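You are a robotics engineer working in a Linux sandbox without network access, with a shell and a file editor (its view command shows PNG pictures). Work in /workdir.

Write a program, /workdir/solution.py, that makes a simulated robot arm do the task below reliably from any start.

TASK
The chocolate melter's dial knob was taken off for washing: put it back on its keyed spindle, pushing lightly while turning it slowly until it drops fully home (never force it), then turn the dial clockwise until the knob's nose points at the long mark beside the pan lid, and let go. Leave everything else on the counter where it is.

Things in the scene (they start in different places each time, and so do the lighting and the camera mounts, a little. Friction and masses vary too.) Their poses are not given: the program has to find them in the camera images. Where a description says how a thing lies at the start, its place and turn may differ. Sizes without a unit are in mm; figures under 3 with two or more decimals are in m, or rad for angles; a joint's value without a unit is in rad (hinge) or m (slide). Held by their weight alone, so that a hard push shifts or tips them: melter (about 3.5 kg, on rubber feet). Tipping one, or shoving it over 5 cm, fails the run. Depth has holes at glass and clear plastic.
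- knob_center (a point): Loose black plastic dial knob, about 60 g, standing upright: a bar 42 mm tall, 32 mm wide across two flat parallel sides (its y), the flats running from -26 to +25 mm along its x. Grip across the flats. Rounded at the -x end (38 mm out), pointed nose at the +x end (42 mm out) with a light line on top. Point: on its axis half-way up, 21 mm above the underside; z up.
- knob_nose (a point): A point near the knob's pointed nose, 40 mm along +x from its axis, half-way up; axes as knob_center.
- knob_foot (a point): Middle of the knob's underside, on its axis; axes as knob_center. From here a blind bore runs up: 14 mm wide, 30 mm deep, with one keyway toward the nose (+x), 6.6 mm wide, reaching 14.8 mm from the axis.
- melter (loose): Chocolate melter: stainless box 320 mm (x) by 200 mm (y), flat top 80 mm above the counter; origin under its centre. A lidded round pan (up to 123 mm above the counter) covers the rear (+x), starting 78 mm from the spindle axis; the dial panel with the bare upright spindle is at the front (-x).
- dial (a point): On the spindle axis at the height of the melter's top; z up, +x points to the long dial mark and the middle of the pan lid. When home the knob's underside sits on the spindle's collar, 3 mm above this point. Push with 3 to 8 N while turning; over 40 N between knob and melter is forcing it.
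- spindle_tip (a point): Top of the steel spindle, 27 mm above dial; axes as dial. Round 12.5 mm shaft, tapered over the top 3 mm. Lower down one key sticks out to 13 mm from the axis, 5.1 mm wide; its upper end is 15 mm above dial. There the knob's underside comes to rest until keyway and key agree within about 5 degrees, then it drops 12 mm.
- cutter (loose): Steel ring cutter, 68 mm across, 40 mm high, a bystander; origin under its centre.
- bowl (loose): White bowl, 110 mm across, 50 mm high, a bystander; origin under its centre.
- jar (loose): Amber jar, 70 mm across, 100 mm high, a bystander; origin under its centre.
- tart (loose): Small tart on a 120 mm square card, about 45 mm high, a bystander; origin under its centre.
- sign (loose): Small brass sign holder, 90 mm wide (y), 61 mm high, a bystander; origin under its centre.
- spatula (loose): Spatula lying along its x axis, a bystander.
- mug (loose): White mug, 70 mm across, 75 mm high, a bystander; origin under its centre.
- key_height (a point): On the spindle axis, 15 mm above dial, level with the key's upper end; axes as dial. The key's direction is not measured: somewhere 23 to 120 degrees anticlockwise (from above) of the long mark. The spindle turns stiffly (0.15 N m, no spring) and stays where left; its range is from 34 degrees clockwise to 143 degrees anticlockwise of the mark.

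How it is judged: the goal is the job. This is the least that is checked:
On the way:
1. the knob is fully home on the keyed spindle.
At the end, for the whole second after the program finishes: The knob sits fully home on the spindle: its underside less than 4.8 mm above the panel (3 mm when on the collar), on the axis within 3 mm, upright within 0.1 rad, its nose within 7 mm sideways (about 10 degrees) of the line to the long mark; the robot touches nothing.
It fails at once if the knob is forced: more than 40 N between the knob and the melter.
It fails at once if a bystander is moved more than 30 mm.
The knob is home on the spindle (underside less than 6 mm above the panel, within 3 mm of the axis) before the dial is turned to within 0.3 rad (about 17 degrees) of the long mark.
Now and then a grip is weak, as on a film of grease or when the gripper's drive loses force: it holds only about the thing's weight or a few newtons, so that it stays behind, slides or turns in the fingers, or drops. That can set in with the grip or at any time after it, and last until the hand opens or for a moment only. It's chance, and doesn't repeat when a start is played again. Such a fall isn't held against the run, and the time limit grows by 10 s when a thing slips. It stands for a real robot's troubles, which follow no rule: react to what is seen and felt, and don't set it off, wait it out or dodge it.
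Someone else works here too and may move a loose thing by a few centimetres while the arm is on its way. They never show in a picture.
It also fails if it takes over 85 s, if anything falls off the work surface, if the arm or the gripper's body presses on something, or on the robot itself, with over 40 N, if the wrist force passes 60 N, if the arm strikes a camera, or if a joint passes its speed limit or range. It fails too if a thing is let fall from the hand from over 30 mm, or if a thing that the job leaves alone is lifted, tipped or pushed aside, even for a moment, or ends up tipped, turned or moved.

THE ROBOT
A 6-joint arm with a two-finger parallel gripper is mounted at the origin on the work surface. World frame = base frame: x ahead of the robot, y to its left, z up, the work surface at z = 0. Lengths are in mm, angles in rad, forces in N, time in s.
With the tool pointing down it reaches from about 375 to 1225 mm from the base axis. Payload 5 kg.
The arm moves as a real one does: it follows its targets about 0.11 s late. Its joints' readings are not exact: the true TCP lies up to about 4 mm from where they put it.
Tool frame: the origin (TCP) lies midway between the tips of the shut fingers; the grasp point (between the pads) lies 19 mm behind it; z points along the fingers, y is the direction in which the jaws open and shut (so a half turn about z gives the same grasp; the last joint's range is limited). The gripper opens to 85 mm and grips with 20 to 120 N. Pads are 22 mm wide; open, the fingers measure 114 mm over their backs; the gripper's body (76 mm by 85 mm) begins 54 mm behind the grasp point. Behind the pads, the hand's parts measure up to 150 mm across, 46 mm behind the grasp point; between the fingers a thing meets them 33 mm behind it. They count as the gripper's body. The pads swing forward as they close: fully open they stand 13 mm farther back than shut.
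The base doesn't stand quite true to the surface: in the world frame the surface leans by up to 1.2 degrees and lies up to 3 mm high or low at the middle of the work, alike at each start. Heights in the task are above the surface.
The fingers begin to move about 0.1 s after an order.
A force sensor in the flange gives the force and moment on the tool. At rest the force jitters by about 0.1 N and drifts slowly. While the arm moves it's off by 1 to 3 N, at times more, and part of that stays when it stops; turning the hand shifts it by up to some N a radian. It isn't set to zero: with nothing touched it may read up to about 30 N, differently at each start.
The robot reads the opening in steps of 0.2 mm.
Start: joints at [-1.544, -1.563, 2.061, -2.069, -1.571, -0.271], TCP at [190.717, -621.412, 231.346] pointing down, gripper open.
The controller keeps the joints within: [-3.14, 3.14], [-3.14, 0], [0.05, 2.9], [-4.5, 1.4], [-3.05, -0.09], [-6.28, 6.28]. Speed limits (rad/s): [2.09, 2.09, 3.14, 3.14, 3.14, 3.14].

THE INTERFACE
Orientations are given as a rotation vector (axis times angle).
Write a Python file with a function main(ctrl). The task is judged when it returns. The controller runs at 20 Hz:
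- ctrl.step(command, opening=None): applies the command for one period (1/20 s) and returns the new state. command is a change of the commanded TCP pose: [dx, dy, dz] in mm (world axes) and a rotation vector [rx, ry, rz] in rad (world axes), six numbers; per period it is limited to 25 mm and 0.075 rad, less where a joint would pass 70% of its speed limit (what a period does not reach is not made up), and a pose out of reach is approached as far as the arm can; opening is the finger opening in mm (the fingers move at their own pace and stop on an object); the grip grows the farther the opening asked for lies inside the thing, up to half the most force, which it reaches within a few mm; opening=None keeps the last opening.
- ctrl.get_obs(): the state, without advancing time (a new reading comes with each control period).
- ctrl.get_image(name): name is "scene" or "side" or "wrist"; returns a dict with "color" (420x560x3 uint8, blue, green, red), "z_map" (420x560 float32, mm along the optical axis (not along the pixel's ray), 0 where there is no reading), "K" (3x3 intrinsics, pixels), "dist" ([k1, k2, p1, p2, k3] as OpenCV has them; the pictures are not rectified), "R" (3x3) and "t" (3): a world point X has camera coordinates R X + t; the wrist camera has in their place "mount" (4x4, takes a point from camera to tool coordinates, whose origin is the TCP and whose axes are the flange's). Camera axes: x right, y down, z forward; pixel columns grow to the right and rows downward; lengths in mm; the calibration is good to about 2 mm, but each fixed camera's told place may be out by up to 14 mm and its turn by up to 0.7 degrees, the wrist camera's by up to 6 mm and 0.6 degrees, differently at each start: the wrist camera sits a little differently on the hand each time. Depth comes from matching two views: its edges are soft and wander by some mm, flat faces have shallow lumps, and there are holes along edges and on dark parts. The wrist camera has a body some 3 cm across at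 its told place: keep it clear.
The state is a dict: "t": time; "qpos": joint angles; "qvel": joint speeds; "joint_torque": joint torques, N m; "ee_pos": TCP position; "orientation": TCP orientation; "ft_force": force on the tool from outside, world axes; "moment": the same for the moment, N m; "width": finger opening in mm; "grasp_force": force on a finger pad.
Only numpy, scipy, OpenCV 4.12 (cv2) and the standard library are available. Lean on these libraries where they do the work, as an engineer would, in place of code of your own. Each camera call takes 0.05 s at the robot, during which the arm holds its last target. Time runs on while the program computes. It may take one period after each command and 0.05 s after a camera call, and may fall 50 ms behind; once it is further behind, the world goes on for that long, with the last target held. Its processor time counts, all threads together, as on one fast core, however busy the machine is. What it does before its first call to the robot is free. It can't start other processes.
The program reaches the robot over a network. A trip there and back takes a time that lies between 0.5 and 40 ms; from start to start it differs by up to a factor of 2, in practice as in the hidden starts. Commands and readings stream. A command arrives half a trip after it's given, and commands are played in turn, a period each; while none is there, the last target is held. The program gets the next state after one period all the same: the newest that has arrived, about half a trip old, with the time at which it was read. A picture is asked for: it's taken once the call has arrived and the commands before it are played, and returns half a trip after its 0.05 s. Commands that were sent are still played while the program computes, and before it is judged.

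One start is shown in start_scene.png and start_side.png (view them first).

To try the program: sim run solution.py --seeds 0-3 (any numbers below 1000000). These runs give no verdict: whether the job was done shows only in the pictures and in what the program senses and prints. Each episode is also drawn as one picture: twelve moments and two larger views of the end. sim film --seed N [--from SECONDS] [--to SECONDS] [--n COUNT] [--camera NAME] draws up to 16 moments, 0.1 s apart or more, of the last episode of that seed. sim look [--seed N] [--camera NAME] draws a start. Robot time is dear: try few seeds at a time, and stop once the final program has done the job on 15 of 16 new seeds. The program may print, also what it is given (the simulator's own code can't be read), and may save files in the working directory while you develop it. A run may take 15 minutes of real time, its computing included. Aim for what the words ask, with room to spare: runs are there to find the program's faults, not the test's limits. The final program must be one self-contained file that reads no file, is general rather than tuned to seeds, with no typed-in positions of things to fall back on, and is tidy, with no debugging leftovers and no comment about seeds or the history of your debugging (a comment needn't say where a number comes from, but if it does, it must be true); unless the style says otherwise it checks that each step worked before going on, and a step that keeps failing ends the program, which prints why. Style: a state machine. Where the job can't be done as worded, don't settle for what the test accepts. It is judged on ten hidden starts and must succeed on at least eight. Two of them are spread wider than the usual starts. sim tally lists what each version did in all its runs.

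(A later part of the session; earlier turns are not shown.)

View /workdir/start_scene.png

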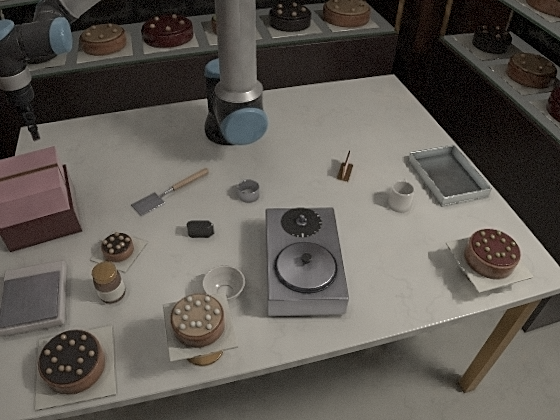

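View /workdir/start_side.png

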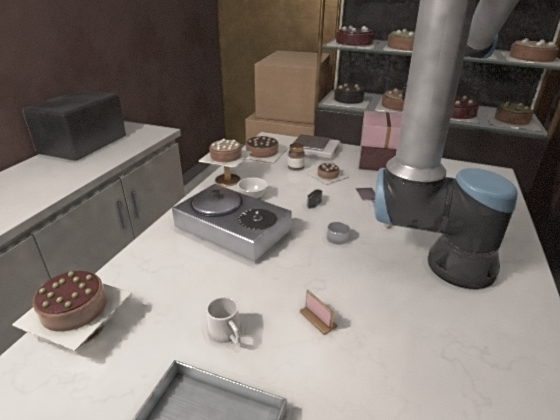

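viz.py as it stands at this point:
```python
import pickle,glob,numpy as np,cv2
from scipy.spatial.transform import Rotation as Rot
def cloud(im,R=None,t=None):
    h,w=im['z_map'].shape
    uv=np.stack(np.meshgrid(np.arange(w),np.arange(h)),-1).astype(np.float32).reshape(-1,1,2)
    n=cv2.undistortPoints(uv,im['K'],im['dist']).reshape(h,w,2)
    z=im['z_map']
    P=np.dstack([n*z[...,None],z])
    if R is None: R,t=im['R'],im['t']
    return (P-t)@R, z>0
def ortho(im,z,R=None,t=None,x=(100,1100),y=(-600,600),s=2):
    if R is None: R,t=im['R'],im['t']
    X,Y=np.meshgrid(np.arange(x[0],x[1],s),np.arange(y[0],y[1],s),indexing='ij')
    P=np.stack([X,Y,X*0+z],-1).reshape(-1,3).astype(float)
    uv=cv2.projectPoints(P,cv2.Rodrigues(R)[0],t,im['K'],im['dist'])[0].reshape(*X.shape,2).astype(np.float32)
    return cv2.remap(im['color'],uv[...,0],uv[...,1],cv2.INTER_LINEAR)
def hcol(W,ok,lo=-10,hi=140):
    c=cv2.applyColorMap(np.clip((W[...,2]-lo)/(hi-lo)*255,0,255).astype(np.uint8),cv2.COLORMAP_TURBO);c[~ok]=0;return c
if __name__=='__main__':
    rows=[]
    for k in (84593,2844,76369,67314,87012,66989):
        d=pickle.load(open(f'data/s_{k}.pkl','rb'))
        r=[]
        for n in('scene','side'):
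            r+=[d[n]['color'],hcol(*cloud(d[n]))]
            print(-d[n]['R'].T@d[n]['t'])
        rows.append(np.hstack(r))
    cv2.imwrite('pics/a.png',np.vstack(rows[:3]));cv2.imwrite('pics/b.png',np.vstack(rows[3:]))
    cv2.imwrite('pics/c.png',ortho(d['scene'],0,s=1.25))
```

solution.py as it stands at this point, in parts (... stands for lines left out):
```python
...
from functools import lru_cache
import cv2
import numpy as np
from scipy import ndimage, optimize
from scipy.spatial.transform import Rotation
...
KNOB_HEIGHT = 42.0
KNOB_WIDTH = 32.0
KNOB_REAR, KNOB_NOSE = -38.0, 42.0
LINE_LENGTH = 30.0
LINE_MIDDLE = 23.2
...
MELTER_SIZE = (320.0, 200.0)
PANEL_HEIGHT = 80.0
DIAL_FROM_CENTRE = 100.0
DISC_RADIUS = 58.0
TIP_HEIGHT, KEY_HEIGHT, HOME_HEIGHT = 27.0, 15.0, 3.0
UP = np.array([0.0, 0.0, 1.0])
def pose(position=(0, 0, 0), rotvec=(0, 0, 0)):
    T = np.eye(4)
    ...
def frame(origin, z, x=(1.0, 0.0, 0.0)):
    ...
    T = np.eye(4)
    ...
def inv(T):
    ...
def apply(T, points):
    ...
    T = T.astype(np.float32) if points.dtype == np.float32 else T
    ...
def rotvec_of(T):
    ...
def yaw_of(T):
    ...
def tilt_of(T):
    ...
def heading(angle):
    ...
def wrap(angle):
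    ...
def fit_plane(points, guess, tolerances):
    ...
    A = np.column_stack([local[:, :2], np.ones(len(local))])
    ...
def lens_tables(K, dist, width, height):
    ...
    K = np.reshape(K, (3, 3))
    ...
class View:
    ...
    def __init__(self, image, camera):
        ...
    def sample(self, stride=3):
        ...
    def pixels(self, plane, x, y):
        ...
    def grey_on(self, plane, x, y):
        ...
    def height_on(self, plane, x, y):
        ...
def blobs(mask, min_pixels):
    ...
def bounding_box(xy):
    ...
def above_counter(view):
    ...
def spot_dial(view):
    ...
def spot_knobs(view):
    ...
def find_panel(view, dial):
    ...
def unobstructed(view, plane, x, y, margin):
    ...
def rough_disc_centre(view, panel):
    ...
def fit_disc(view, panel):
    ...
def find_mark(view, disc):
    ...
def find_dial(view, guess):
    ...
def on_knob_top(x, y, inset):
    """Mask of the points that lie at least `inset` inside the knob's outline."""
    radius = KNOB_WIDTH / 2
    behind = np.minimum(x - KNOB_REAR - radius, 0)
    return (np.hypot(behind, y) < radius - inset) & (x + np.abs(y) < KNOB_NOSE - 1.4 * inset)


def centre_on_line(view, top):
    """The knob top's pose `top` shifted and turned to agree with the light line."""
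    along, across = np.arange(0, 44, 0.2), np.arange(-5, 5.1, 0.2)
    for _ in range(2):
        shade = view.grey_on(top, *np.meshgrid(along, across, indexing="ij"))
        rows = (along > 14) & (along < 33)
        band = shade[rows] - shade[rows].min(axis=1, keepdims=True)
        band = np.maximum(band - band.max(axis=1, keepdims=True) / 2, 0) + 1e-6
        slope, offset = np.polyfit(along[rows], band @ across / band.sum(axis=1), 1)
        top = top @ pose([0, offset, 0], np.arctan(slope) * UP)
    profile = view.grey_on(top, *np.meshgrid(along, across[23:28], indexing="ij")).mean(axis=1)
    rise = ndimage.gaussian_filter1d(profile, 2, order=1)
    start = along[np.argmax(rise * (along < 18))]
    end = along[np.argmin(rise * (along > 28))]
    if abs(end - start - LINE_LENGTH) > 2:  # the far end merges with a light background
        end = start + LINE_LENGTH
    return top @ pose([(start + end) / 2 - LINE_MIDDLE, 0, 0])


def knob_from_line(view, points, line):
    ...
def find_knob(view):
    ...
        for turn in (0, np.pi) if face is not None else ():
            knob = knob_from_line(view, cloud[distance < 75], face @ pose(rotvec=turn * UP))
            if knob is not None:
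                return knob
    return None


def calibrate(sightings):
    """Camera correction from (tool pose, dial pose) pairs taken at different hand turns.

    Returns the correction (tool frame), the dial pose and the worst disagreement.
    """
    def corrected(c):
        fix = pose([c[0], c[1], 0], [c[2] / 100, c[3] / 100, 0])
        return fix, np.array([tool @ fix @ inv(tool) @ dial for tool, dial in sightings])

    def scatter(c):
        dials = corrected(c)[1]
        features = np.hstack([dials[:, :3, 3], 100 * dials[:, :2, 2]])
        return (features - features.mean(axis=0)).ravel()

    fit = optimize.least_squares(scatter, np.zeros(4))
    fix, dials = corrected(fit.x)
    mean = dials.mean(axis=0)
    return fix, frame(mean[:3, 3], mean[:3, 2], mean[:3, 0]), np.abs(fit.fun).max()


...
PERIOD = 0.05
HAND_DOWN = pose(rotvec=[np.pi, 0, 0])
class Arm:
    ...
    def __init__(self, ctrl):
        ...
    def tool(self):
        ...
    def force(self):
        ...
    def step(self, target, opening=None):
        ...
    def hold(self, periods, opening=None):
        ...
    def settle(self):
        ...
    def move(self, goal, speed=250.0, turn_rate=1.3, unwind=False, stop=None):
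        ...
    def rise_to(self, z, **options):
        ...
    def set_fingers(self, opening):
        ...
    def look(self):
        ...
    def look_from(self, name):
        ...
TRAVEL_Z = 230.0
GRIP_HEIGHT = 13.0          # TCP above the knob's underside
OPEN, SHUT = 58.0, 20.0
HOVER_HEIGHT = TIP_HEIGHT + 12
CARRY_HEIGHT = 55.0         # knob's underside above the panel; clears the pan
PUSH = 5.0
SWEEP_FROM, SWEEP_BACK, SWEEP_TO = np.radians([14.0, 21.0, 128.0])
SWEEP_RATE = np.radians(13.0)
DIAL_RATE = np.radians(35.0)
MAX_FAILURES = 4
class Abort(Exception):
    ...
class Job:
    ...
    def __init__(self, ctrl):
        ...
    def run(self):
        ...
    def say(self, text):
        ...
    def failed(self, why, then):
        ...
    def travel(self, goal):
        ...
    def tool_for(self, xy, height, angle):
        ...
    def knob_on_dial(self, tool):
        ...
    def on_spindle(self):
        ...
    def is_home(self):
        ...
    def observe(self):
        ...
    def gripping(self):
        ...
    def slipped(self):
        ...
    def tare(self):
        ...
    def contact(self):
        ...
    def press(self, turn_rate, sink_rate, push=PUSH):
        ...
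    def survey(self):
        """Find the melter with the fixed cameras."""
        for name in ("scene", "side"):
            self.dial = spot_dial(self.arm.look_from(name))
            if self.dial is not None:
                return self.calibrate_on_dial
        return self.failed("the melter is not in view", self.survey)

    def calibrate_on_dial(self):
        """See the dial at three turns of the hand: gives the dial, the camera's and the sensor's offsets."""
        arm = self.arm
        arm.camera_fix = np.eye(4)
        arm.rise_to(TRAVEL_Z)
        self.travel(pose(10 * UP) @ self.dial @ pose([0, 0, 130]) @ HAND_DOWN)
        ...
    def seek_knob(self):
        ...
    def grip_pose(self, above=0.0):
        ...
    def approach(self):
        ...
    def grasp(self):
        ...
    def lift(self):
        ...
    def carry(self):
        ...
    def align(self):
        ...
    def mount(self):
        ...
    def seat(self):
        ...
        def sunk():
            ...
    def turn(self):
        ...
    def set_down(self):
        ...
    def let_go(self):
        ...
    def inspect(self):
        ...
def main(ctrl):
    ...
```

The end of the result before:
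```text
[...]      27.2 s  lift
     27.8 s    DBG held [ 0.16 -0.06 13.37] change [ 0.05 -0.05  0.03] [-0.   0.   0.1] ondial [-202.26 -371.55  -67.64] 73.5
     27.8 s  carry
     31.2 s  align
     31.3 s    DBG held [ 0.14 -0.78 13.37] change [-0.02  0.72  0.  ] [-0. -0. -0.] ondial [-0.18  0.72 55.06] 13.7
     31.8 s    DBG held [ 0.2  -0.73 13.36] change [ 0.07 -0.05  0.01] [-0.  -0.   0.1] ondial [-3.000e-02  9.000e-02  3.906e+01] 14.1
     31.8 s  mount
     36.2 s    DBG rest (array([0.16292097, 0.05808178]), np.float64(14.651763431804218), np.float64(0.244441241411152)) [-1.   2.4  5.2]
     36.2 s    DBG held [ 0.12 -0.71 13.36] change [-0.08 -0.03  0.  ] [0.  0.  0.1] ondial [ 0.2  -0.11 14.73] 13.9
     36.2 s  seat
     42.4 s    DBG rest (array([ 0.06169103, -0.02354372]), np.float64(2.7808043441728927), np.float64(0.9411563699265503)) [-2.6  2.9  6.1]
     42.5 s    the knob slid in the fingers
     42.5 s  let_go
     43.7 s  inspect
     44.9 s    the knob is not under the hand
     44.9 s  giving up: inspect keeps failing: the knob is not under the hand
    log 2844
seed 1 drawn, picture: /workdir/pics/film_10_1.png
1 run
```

```bash
cd /workdir; cat > t2.py <<'E'
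import sys,pickle
from solution import *
np.set_printoptions(precision=2,suppress=True,linewidth=170)
def load(k):
    log,ims=pickle.load(open(f'data/r_{k}.pkl','rb'))
    return log,ims
def view(im):
    return View(im,pose(im['obs']['ee_pos'],im['obs']['orientation'])@im['fix']@im['mount'])
def sheet(ims,cols=5,sc=.7):
    t=[]
    for im in ims:
        c=im['color'].copy()
        if im['name']=='wrist':
            v=view(im);K=find_knob(v)
            if K is not None:
                o=np.array([[42,0],[25,16],[-22,16],[-38,0],[-22,-16],[25,-16]],float)
                cv2.polylines(c,[np.column_stack(v.pixels(K@pose([0,0,42]),*o.T)).round().astype(np.int32)],True,(0,255,0))
            D=find_dial(v,im['dial'])
            if D is not None:
                a=np.linspace(0,6.283,60);cv2.polylines(c,[np.column_stack(v.pixels(D,np.r_[40,58*np.cos(a)],np.r_[0,58*np.sin(a)])).round().astype(np.int32)],False,(0,0,255))
        cv2.putText(c,f"{im['obs']['t']:.1f} {im['state']}",(5,25),0,.8,(255,80,0),2)
        t.append(cv2.resize(c,None,fx=sc,fy=sc,interpolation=cv2.INTER_AREA))
    while len(t)%cols:t.append(t[0]*0)
    cv2.imwrite('pics/a.png',np.vstack([np.hstack(t[i:i+cols]) for i in range(0,len(t),cols)]))
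def trace(log,a,b,n=1):
    for st,ex in log[::n]:
        if a<=st['t']<=b:
            print(f"{st['t']:.2f} {ex[0]:6s} w{st['width']:.1f} g{st['grasp_force']:.0f}",*( (ex[1].round(1),ex[2][0],f"h {ex[2][1]:.2f} cmd {ex[3][1]:.2f} a {np.degrees(ex[2][2]):.1f} mz {st['moment'][2]:.2f}") if len(ex)>1 else ()))
if __name__=='__main__':
    log,ims=load(sys.argv[1]);a,b=map(float,sys.argv[2:4])
    sheet([i for i in ims if a<=i['obs']['t']<=b])
E
python3 t2.py 2844 9 99; python3 -c "
from t2 import *
log,ims=load(2844);trace(log,35,42.5,2)"
```

View /workdir/pics/a.png

```text
35.03 mount  w31.1 g60 [1.  1.2 0.3] [0.03 0.09] h 16.42 cmd 16.30 a 14.0 mz -0.12
35.13 mount  w31.1 g60 [1.  1.3 0.3] [0.03 0.09] h 16.22 cmd 16.10 a 14.0 mz -0.11
35.23 mount  w31.1 g60 [0.9 1.4 0.6] [0.04 0.09] h 16.03 cmd 15.90 a 14.0 mz -0.10
35.33 mount  w31.1 g60 [0.9 1.5 0.5] [0.03 0.09] h 15.82 cmd 15.70 a 14.0 mz -0.11
35.43 mount  w31.1 g60 [0.9 1.6 0.4] [0.04 0.09] h 15.63 cmd 15.50 a 14.0 mz -0.12
35.53 mount  w31.1 g60 [0.8 1.5 0.6] [0.03 0.1 ] h 15.43 cmd 15.30 a 14.0 mz -0.11
35.63 mount  w31.1 g60 [0.6 1.5 0.4] [0.03 0.09] h 15.22 cmd 15.10 a 14.0 mz -0.12
35.73 mount  w31.1 g60 [0.7 1.5 0.6] [0.04 0.1 ] h 15.03 cmd 14.90 a 14.0 mz -0.10
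35.83 mount  w31.1 g60 [0.6 1.3 0.8] [0.04 0.1 ] h 14.82 cmd 14.70 a 14.0 mz -0.10
35.93 mount  w31.1 g60 [0.4 2.1 2.3] [0.1  0.08] h 14.70 cmd 14.50 a 14.0 mz -0.09
36.03 mount  w31.1 g60 [-0.9  2.5  4.7] [0.15 0.06] h 14.66 cmd 14.47 a 14.0 mz -0.09
36.13 mount  w31.1 g60 [-0.9  2.2  5.1] [0.16 0.06] h 14.65 cmd 14.47 a 14.0 mz -0.09
36.38 seat   w31.1 g60 [-1.1  2.3  5.1] [ 0.2  -0.11] h 14.73 cmd 14.55 a 14.0 mz -0.09
36.48 seat   w31.1 g60 [-0.4  1.6  4.8] [ 0.23 -0.15] h 14.75 cmd 14.55 a 14.6 mz -0.11
36.58 seat   w31.1 g60 [0.6 1.7 2.9] [ 0.26 -0.15] h 14.76 cmd 14.54 a 15.8 mz -0.12
36.67 seat   w31.1 g60 [0.6 1.7 3.6] [ 0.27 -0.14] h 14.74 cmd 14.51 a 17.0 mz -0.13
36.77 seat   w31.1 g60 [0.8 1.9 4.4] [ 0.28 -0.14] h 14.73 cmd 14.49 a 18.3 mz -0.11
36.88 seat   w31.1 g60 [0.1 1.9 3.7] [ 0.29 -0.13] h 14.72 cmd 14.47 a 19.6 mz -0.12
36.98 seat   w31.1 g60 [0.6 1.8 4.6] [ 0.3  -0.12] h 14.71 cmd 14.46 a 20.9 mz -0.12
37.08 seat   w31.1 g60 [0.4 2.  4.9] [ 0.3  -0.12] h 14.71 cmd 14.45 a 22.2 mz -0.12
37.17 seat   w31.1 g60 [0.4 2.5 4.1] [ 0.3  -0.11] h 14.70 cmd 14.45 a 23.5 mz -0.12
37.27 seat   w31.1 g60 [0.4 2.5 4.7] [ 0.3  -0.11] h 14.70 cmd 14.44 a 24.8 mz -0.11
37.38 seat   w31.1 g60 [0.5 2.8 5. ] [ 0.3  -0.11] h 14.69 cmd 14.44 a 26.1 mz -0.11
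37.48 seat   w31.1 g60 [0.9 3.2 4.8] [ 0.3 -0.1] h 14.69 cmd 14.43 a 27.4 mz -0.12
37.58 seat   w31.1 g60 [0.5 2.8 4.7] [ 0.3 -0.1] h 14.69 cmd 14.43 a 28.7 mz -0.11
37.67 seat   w31.1 g60 [0.8 2.8 4.9] [ 0.3  -0.09] h 14.68 cmd 14.42 a 30.0 mz -0.10
37.77 seat   w31.1 g60 [0.5 3.1 4.8] [ 0.3  -0.09] h 14.67 cmd 14.42 a 31.3 mz -0.11
37.88 seat   w31.1 g60 [0.2 3.  5.1] [ 0.29 -0.09] h 14.66 cmd 14.41 a 32.6 mz -0.09
37.98 seat   w31.1 g60 [0.2 3.3 5.1] [ 0.29 -0.08] h 14.66 cmd 14.41 a 33.9 mz -0.09
38.08 seat   w31.1 g60 [-0.   2.7  4.7] [ 0.28 -0.08] h 14.65 cmd 14.41 a 35.2 mz -0.10
38.17 seat   w31.1 g60 [0.2 2.9 4.9] [ 0.28 -0.07] h 14.64 cmd 14.40 a 36.5 mz -0.09
38.27 seat   w31.1 g60 [1.  2.6 4.2] [ 0.27 -0.07] h 14.63 cmd 14.40 a 37.8 mz -0.10
38.38 seat   w31.1 g60 [0.2 1.9 4.5] [ 0.27 -0.07] h 14.62 cmd 14.39 a 39.1 mz -0.11
38.48 seat   w31.1 g60 [0.5 2.5 4.3] [ 0.26 -0.07] h 14.61 cmd 14.39 a 40.4 mz -0.09
38.58 seat   w31.1 g60 [0.3 2.9 4.7] [ 0.26 -0.07] h 14.60 cmd 14.38 a 41.7 mz -0.09
38.67 seat   w31.1 g60 [0.8 2.7 4.2] [ 0.25 -0.07] h 14.58 cmd 14.37 a 43.0 mz -0.07
38.77 seat   w31.1 g60 [0.1 2.9 4.7] [ 0.24 -0.06] h 14.56 cmd 14.36 a 44.3 mz -0.07
38.88 seat   w31.1 g60 [0.8 2.7 4.1] [ 0.23 -0.06] h 14.54 cmd 14.35 a 45.6 mz -0.07
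38.98 seat   w31.1 g60 [0.4 2.6 3.5] [ 0.22 -0.06] h 14.51 cmd 14.33 a 46.9 mz -0.08
39.08 seat   w31.1 g60 [-0.   3.   3.6] [ 0.2  -0.06] h 14.48 cmd 14.31 a 48.2 mz -0.07
39.17 seat   w31.1 g60 [0.7 2.8 3.3] [ 0.18 -0.05] h 14.43 cmd 14.28 a 49.5 mz -0.06
39.27 seat   w31.1 g60 [0.5 2.7 2.7] [ 0.15 -0.05] h 14.37 cmd 14.25 a 50.8 mz -0.05
39.38 seat   w31.1 g60 [-0.1  2.5 -0.2] [-0.04 -0.02] h 14.16 cmd 14.20 a 52.0 mz -0.05
39.48 seat   w31.1 g60 [-0.3  1.6 -0.1] [-0.03 -0.03] h 13.99 cmd 13.90 a 52.5 mz -0.04
39.58 seat   w31.1 g60 [-0.   1.7  0.3] [-0.04 -0.03] h 13.70 cmd 13.60 a 52.9 mz -0.05
39.67 seat   w31.1 g60 [0.3 1.6 0.4] [-0.04 -0.03] h 13.41 cmd 13.30 a 53.2 mz -0.04
39.77 seat   w31.1 g60 [0.1 1.8 0.1] [-0.04 -0.03] h 13.11 cmd 13.00 a 53.6 mz -0.04
39.88 seat   w31.1 g60 [-0.2  1.8 -0. ] [-0.04 -0.03] h 12.76 cmd 12.55 a 53.8 mz -0.04
39.98 seat   w31.1 g60 [-0.2  1.5  0.3] [-0.04 -0.03] h 12.23 cmd 11.95 a 53.9 mz -0.04
40.08 seat   w31.1 g60 [-0.1  1.4 -0. ] [-0.04 -0.03] h 11.64 cmd 11.35 a 53.9 mz -0.05
40.17 seat   w31.1 g60 [-0.2  1.8 -0. ] [-0.05 -0.02] h 11.04 cmd 10.75 a 53.9 mz -0.05
40.27 seat   w31.1 g60 [-0.1  2.1  0.1] [-0.05 -0.02] h 10.43 cmd 10.15 a 53.9 mz -0.04
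40.38 seat   w31.1 g60 [-0.2  2.1 -0.2] [-0.05 -0.02] h 9.84 cmd 9.55 a 53.9 mz -0.04
40.48 seat   w31.1 g60 [0.  2.1 0.3] [-0.05 -0.02] h 9.23 cmd 8.95 a 53.9 mz -0.04
40.58 seat   w31.1 g60 [ 0.1  2.  -0. ] [-0.05 -0.02] h 8.63 cmd 8.35 a 53.9 mz -0.05
40.67 seat   w31.1 g60 [0.5 1.8 0.3] [-0.05 -0.01] h 8.03 cmd 7.75 a 53.9 mz -0.04
40.77 seat   w31.1 g60 [-0.1  1.8  0.1] [-0.05 -0.01] h 7.43 cmd 7.15 a 53.9 mz -0.05
40.88 seat   w31.1 g60 [0.5 2.1 0.3] [-0.06 -0.01] h 6.83 cmd 6.55 a 53.9 mz -0.05
40.98 seat   w31.1 g60 [0.4 2.1 0.6] [-0.06 -0.01] h 6.23 cmd 5.95 a 53.9 mz -0.05
41.08 seat   w31.1 g60 [0.4 2.  0.4] [-0.06 -0.01] h 5.63 cmd 5.35 a 53.9 mz -0.04
41.17 seat   w31.1 g60 [0.7 1.8 0.5] [-0.06 -0.01] h 5.03 cmd 4.75 a 53.9 mz -0.05
41.27 seat   w31.1 g60 [0.2 1.6 0.4] [-0.07 -0.  ] h 4.61 cmd 4.55 a 53.9 mz -0.05
41.38 seat   w31.1 g60 [0.2 2.  0.6] [-0.06 -0.  ] h 4.38 cmd 4.35 a 53.9 mz -0.04
41.48 seat   w31.1 g60 [-0.1  2.   0.9] [-0.06 -0.  ] h 4.18 cmd 4.15 a 53.9 mz -0.04
41.58 seat   w31.1 g60 [-0.2  2.2  0.6] [-0.06 -0.  ] h 3.99 cmd 3.97 a 53.9 mz -0.04
41.67 seat   w31.1 g60 [-0.1  2.1  0.4] [-0.06 -0.  ] h 3.80 cmd 3.77 a 53.9 mz -0.04
41.77 seat   w31.1 g60 [-0.2  2.2  0.8] [-0.06 -0.  ] h 3.60 cmd 3.57 a 53.9 mz -0.04
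41.88 seat   w31.1 g60 [-0.3  1.8  0.7] [-0.06 -0.  ] h 3.40 cmd 3.37 a 53.9 mz -0.04
41.98 seat   w31.1 g60 [-0.2  1.9  0.8] [-0.06 -0.  ] h 3.20 cmd 3.17 a 53.9 mz -0.05
42.08 seat   w31.1 g60 [-0.   2.3  0.5] [-0.06 -0.  ] h 3.00 cmd 2.97 a 53.9 mz -0.04
42.17 seat   w31.1 g60 [-0.2  2.1  0.8] [-0.04 -0.01] h 2.83 cmd 2.78 a 53.9 mz -0.03
42.27 seat   w31.1 g60 [-1.9  2.7  4.9] [ 0.04 -0.03] h 2.78 cmd 2.66 a 53.9 mz -0.03
42.38 seat   w31.1 g60 [-2.4  3.2  5.9] [ 0.06 -0.03] h 2.78 cmd 2.67 a 53.9 mz -0.02
```

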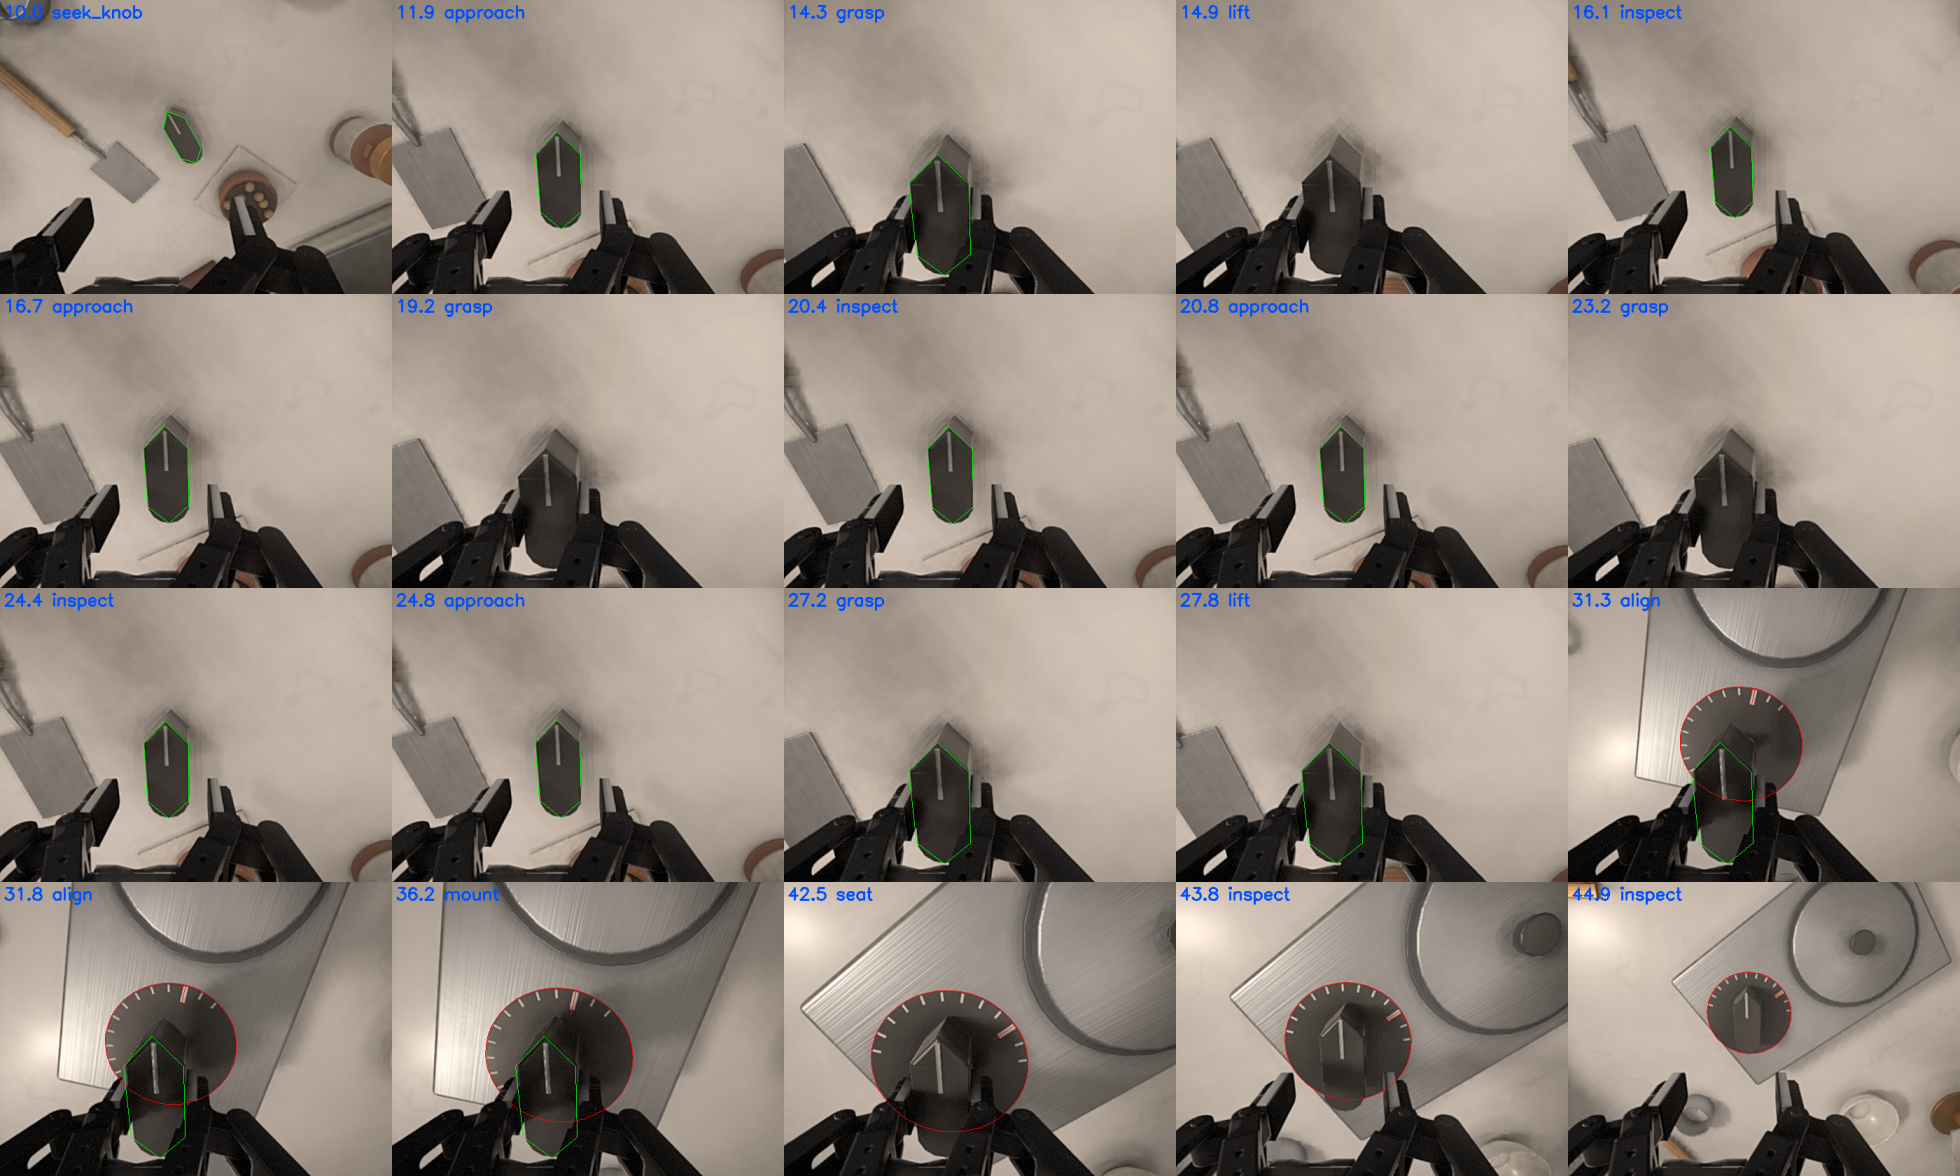

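```bash
cd /workdir; python3 - <<'E'
s=open('p1_vision.py').read()
a=s.index("def centre_on_line");b=s.index("def calibrate")
s=s[:a]+'''def flat_faces(view):
    """(pose, length, width, points) of the small, roughly level faces in the depth picture."""
    weight = view.valid.astype(np.float32)
    shrink = lambda image: cv2.GaussianBlur(image, (0, 0), 1.5)[::2, ::2]
    cover = shrink(weight)
    points = shrink(view.points * weight[..., None]) / np.maximum(cover, 1e-3)[..., None]
    normals = np.cross(np.gradient(points, axis=0), np.gradient(points, axis=1))
    level = (np.abs(normals[..., 2]) > 0.77 * np.linalg.norm(normals, axis=2)) & (cover > 0.3)
    level = cv2.morphologyEx(level.astype(np.uint8), cv2.MORPH_OPEN, np.ones((3, 3)))
    for blob in blobs(level, 80):
        patch = points[blob]
        if np.ptp(patch, axis=0).max() > 110:
            continue
        axes = np.linalg.svd(patch - patch.mean(axis=0), full_matrices=False)[2]
        face = fit_plane(patch, frame(patch.mean(axis=0), axes[2] * np.sign(axes[2, 2]), axes[0]), (3, 2))
        if face is not None:
            local = apply(inv(face), patch)
            centre, length, width, angle = bounding_box(local[:, :2])
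            yield face @ pose([*centre, 0], angle * UP), length, width


def find_line(view, top):
    """Search round a guess of the knob top's pose for the light line: (contrast, pose)."""
    grid = 0.5
    x, y = np.meshgrid(np.arange(-6, 52, grid), np.arange(-12, 12.1, grid), indexing="ij")
    best = (0.0, top)
    for turn in np.radians(np.arange(-12, 13, 3)):
        trial = top @ pose(rotvec=turn * UP)
        shade = cv2.blur(np.log(view.grey_on(trial, x, y) + 10), (3, 1))
        ridge = shade[:, 6:-6] - np.maximum(shade[:, :-12], shade[:, 12:])
        score = ndimage.uniform_filter1d(np.clip(ridge, -0.3, 0.6), int(LINE_LENGTH / grid), axis=0, mode="constant")
        i, j = np.unravel_index(score.argmax(), score.shape)
        if score[i, j] > best[0]:
            best = (score[i, j], trial @ pose([x[i, 0] - LINE_MIDDLE, y[0, j + 6], 0]))
    return best


def centre_on_line(view, top):
    """The knob top's pose `top` shifted and turned to agree exactly with the light line."""
    along, across = np.arange(0, 44, 0.2), np.linspace(-4, 4, 41)
    rows = (along > 11) & (along < 34)
    for _ in range(2):
        band = view.grey_on(top, *np.meshgrid(along[rows], across, indexing="ij"))
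        band -= np.maximum(band[:, :3].mean(axis=1), band[:, -3:].mean(axis=1))[:, None]
        band = np.clip(band / np.maximum(band.max(axis=1, keepdims=True), 1), 0.2, 0.5) - 0.199
        slope, offset = np.polyfit(along[rows], band @ across / band.sum(axis=1), 1)
        top = top @ pose([0, offset, 0], np.arctan(slope) * UP)
    profile = view.grey_on(top, *np.meshgrid(along, across[17:24], indexing="ij")).mean(axis=1)
    rise = ndimage.gaussian_filter1d(profile, 2, order=1)
    start = along[np.argmax(rise * (along < 14))]
    end = along[np.argmin(rise * (along > 32))]
    if abs(end - start - LINE_LENGTH) > 1.5:  # the far end merges with a light background
        end = start + LINE_LENGTH
    return top @ pose([(start + end) / 2 - LINE_MIDDLE, 0, 0])


def fit_knob(view, top):
    """Knob pose from a guess of its top's pose, if a raised flat face with the line is there."""
    points = view.sample(2)
    points = points[np.linalg.norm(points - top[:3, 3], axis=1) < 60]
    for reach in (10, 4):
        local = apply(inv(top), points)
        near = on_knob_top(local[:, 0], local[:, 1], 4) & (np.abs(local[:, 2]) < reach)
        top = fit_plane(points[near], top, (4, 2, 1.2))
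        if top is None:
            return None
        if reach > 4:
            contrast, top = find_line(view, top)
            if contrast < 0.12:
                return None
        top = centre_on_line(view, top)
    x, y = np.meshgrid(np.arange(-48.0, 53), np.arange(-26.0, 27))
    height = view.height_on(top, x, y)
    inside = height[on_knob_top(x, y, 3)]
    around = height[on_knob_top(x, y, -10) & ~on_knob_top(x, y, -5)]
    flat = np.mean(np.abs(inside) < 1.5) > 0.35 and np.mean(inside < -5) < 0.05
    raised = np.mean(around < -10) > 0.25 and np.mean(np.abs(around) < 2) < 0.25
    DBG.append(np.array([contrast,np.mean(np.abs(inside) < 1.5),np.mean(inside < -5),np.mean(around < -10),np.mean(np.abs(around) < 2),end_len(0)]))
    return top @ pose([0, 0, -KNOB_HEIGHT]) if flat and raised else None
DBG=[]
def end_len(x): return 0

def find_knob(view, expected=None):
    """Pose of the knob, loose or in the hand, if its top is in view; else None."""
    knob = None if expected is None else fit_knob(view, expected @ pose([0, 0, KNOB_HEIGHT]))
    if knob is not None:
        return knob
    for face, length, width in flat_faces(view):
        if 45 < length < 90 and 15 < width < 42:
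            for turn in (0, np.pi):
                knob = fit_knob(view, face @ pose(rotvec=turn * UP))
                if knob is not None:
                    return knob
    return None


'''+s[b:]
s=s.replace('"""(pose, length, width, points) of','"""(pose, length, width) of')
open('p1_vision.py','w').write(s)
E
cat p1_vision.py p2_job.py > solution.py
cat > t3.py <<'E'
from t2 import *
import time,solution
def go(ims):
  for im in ims:
    if im['name']!='wrist':continue
    v=view(im);solution.DBG.clear();t=time.process_time();K=find_knob(v);t=time.process_time()-t
    T=pose(im['obs']['ee_pos'],im['obs']['orientation'])
    print(f"{im['obs']['t']:.1f} {im['state'][:8]:8s} {t:.2f}",None if K is None else ((inv(T)@K@pose([0,0,42]))[:3,3],np.degrees(rotvec_of(inv(T)@K@HAND_DOWN)).round(1)),solution.DBG,[(round(l),round(w)) for f,l,w in flat_faces(v) if l>40])
if __name__=='__main__':
  for k in sys.argv[1:]:
    if k[0]=='w':
        sh,_=pickle.load(open(f'data/{k}.pkl','rb'));go([dict(s,name='wrist',fix=np.eye(4),state='') for s in sh])
    else: go(load(k)[1])
E
OPENBLAS_NUM_THREADS=1 python3 t3.py 2844 w_87012 w_84593 | sed 's/array//g'
```

```text
3.1 calibrat 0.03 None [([0.18, 0.41, 0.08, 0.  , 0.23, 0.  ])] [(61, 36), (54, 16)]
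4.0 calibrat 0.01 None [] []
5.7 calibrat 0.02 None [] [(76, 13), (73, 28)]
7.4 calibrat 0.01 None [] [(81, 14)]
10.0 seek_kno 0.02 (([ -6.66,   3.82, 161.21]), ([  0.7,   1.2, -27.5])) [([0.59, 0.94, 0.  , 0.99, 0.  , 0.  ])] [(109, 12), (68, 26), (68, 33), (103, 10)]
11.9 approach 0.02 (([ 0.04,  0.18, 16.71]), ([ 0.1, -0.1, -0.1])) [([0.6 , 0.99, 0.  , 1.  , 0.  , 0.  ])] [(73, 27)]
14.3 grasp    0.03 (([  0.16,  -0.11, -28.53]), ([ 0.4,  0.4, -0.1])) [([0.6 , 0.89, 0.  , 0.48, 0.02, 0.  ])] [(98, 43), (79, 30)]
14.9 lift     0.03 (([  0.16,  -0.12, -28.54]), ([ 0.1,  0.4, -0.1])) [([0.6 , 0.91, 0.  , 0.47, 0.02, 0.  ])] [(88, 84), (76, 29)]
16.1 inspect  0.02 (([ 0.39, -3.76, 30.93]), ([-0. ,  0.1, -0.1])) [([0.59, 0.98, 0.  , 1.  , 0.  , 0.  ])] [(73, 28)]
16.7 approach 0.02 (([ 0.02,  0.  , 16.13]), ([ 0.3,  0.2, -0.2])) [([0.6 , 0.98, 0.  , 0.99, 0.  , 0.  ])] [(72, 27)]
19.2 grasp    0.02 (([  0.2 ,  -0.1 , -28.53]), ([ 0.1,  0.3, -0.1])) [([0.6 , 0.9 , 0.  , 0.48, 0.02, 0.  ])] [(101, 47), (77, 30)]
20.4 inspect  0.02 (([-0.55,  0.12, 16.01]), ([ 0. ,  0.1, -0.2])) [([0.6 , 0.99, 0.  , 1.  , 0.  , 0.  ])] [(72, 27)]
20.8 approach 0.02 (([-0.13,  0.  , 16.07]), ([-0. ,  0.2, -0.2])) [([0.6 , 0.98, 0.  , 0.99, 0.  , 0.  ])] [(73, 27)]
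23.2 grasp    0.03 (([  0.22,  -0.13, -28.54]), ([-0. ,  0.3,  0. ])) [([0.6 , 0.9 , 0.  , 0.47, 0.01, 0.  ])] [(101, 47), (80, 29)]
24.4 inspect  0.02 (([-0.78,  0.11, 16.  ]), ([0.3, 0.1, 0.2])) [([0.6 , 0.98, 0.  , 1.  , 0.  , 0.  ])] [(73, 27)]
24.8 approach 0.02 (([-0.1 ,  0.02, 16.07]), ([ 0.3,  0. , -0.2])) [([0.6 , 0.98, 0.  , 1.  , 0.  , 0.  ])] [(72, 27)]
27.2 grasp    0.03 (([  0.17,  -0.11, -28.55]), ([-0.1,  0.3, -0.1])) [([0.6 , 0.91, 0.  , 0.48, 0.01, 0.  ])] [(101, 47), (78, 29)]
27.8 lift     0.02 (([  0.1 ,  -0.11, -28.56]), ([ 0.1,  0.4, -0.1])) [([0.59, 0.9 , 0.  , 0.47, 0.02, 0.  ])] [(88, 86), (77, 30)]
31.3 align    0.02 (([  0.07,  -0.46, -28.58]), ([-0.1,  0.3,  0.1])) [([0.6 , 0.83, 0.  , 0.45, 0.01, 0.  ])] [(80, 30)]
31.8 align    0.02 (([  0.11,  -0.37, -28.59]), ([ 0. ,  0.3, -0. ])) [([0.6 , 0.86, 0.  , 0.44, 0.02, 0.  ])] [(78, 30)]
36.2 mount    0.02 (([  0.13,  -0.34, -28.59]), ([-0. ,  0.3, -0.1])) [([0.6 , 0.87, 0.  , 0.45, 0.02, 0.  ])] [(78, 30)]
42.5 seat     0.02 (([ -0.1 ,  -0.16, -28.57]), ([ 0.3,  0.3, -0.1])) [([0.57, 0.88, 0.  , 0.42, 0.02, 0.  ])] [(76, 30)]
43.8 inspect  0.02 (([-0.3 , -0.18, 16.04]), ([-0.1, -0. , -0.4])) [([0.58, 0.98, 0.  , 0.98, 0.  , 0.  ])] [(42, 6), (72, 27), (83, 39)]
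44.9 inspect  0.02 (([ -1.72,   0.98, 130.76]), ([-0.7,  0.4, -0.3])) [([0.59, 0.96, 0.  , 0.99, 0.  , 0.  ])] [(65, 24)]
3.3          0.02 (([-11.68,   6.95, 165.8 ]), ([ 0.3, -0.4, -3.4])) [([0.6 , 0.95, 0.  , 1.  , 0.  , 0.  ])] [(64, 49), (67, 23), (73, 73), (42, 32)]
4.2          0.03 (([-11.  ,   7.07,  66.05]), ([ 0.9, -0.6, -3.4])) [([0.6 , 0.97, 0.  , 1.  , 0.  , 0.  ])] [(63, 29), (70, 25), (52, 23)]
6.6          0.02 (([-5.31, -9.7 , 65.96]), ([ 0.7, -0.5, 82.7])) [([0.6 , 0.97, 0.  , 0.99, 0.  , 0.  ])] [(63, 62), (72, 28)]
9.5          0.02 None [] [(42, 30), (80, 29)]
10.3          0.01 None [] [(112, 80), (55, 15)]
12.4          0.02 None [] [(92, 17), (86, 43)]
14.4          0.03 None [] [(75, 31)]
16.2          0.02 None [] [(82, 14), (45, 25), (97, 86), (44, 24)]
3.9          0.03 (([  5.74,  11.57, 157.42]), ([ 2.1, -0.8, -8.1])) [([0.6 , 0.96, 0.  , 0.99, 0.  , 0.  ])] [(108, 62), (59, 10), (62, 59), (67, 24), (83, 79), (70, 36)]
4.7          0.04 (([ 6.32, 12.32, 57.93]), ([ 1.3, -0.8, -8.3])) [([0.6 , 0.97, 0.  , 1.  , 0.  , 0.  ])] [(67, 24), (64, 62), (72, 27)]
7.2          0.02 (([-11.46,  12.82,  57.87]), ([ 1.2,  0.1, 77.6])) [([0.6 , 0.98, 0.  , 1.  , 0.  , 0.  ])] [(65, 10), (53, 14), (71, 28)]
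9.4          0.01 None [] [(42, 31)]
10.3          0.02 None [] [(53, 17)]
12.4          0.01 None [] [(108, 25), (90, 52)]
14.4          0.02 (([ 98.9 , 207.22, 109.25]), ([  0.1,  -0.1, -25. ])) [([0.6, 0.6, 0. , 0.4, 0. , 0. ])] [(68, 21)]
16.2          0.03 None [] [(88, 17), (46, 24), (44, 7)]
```

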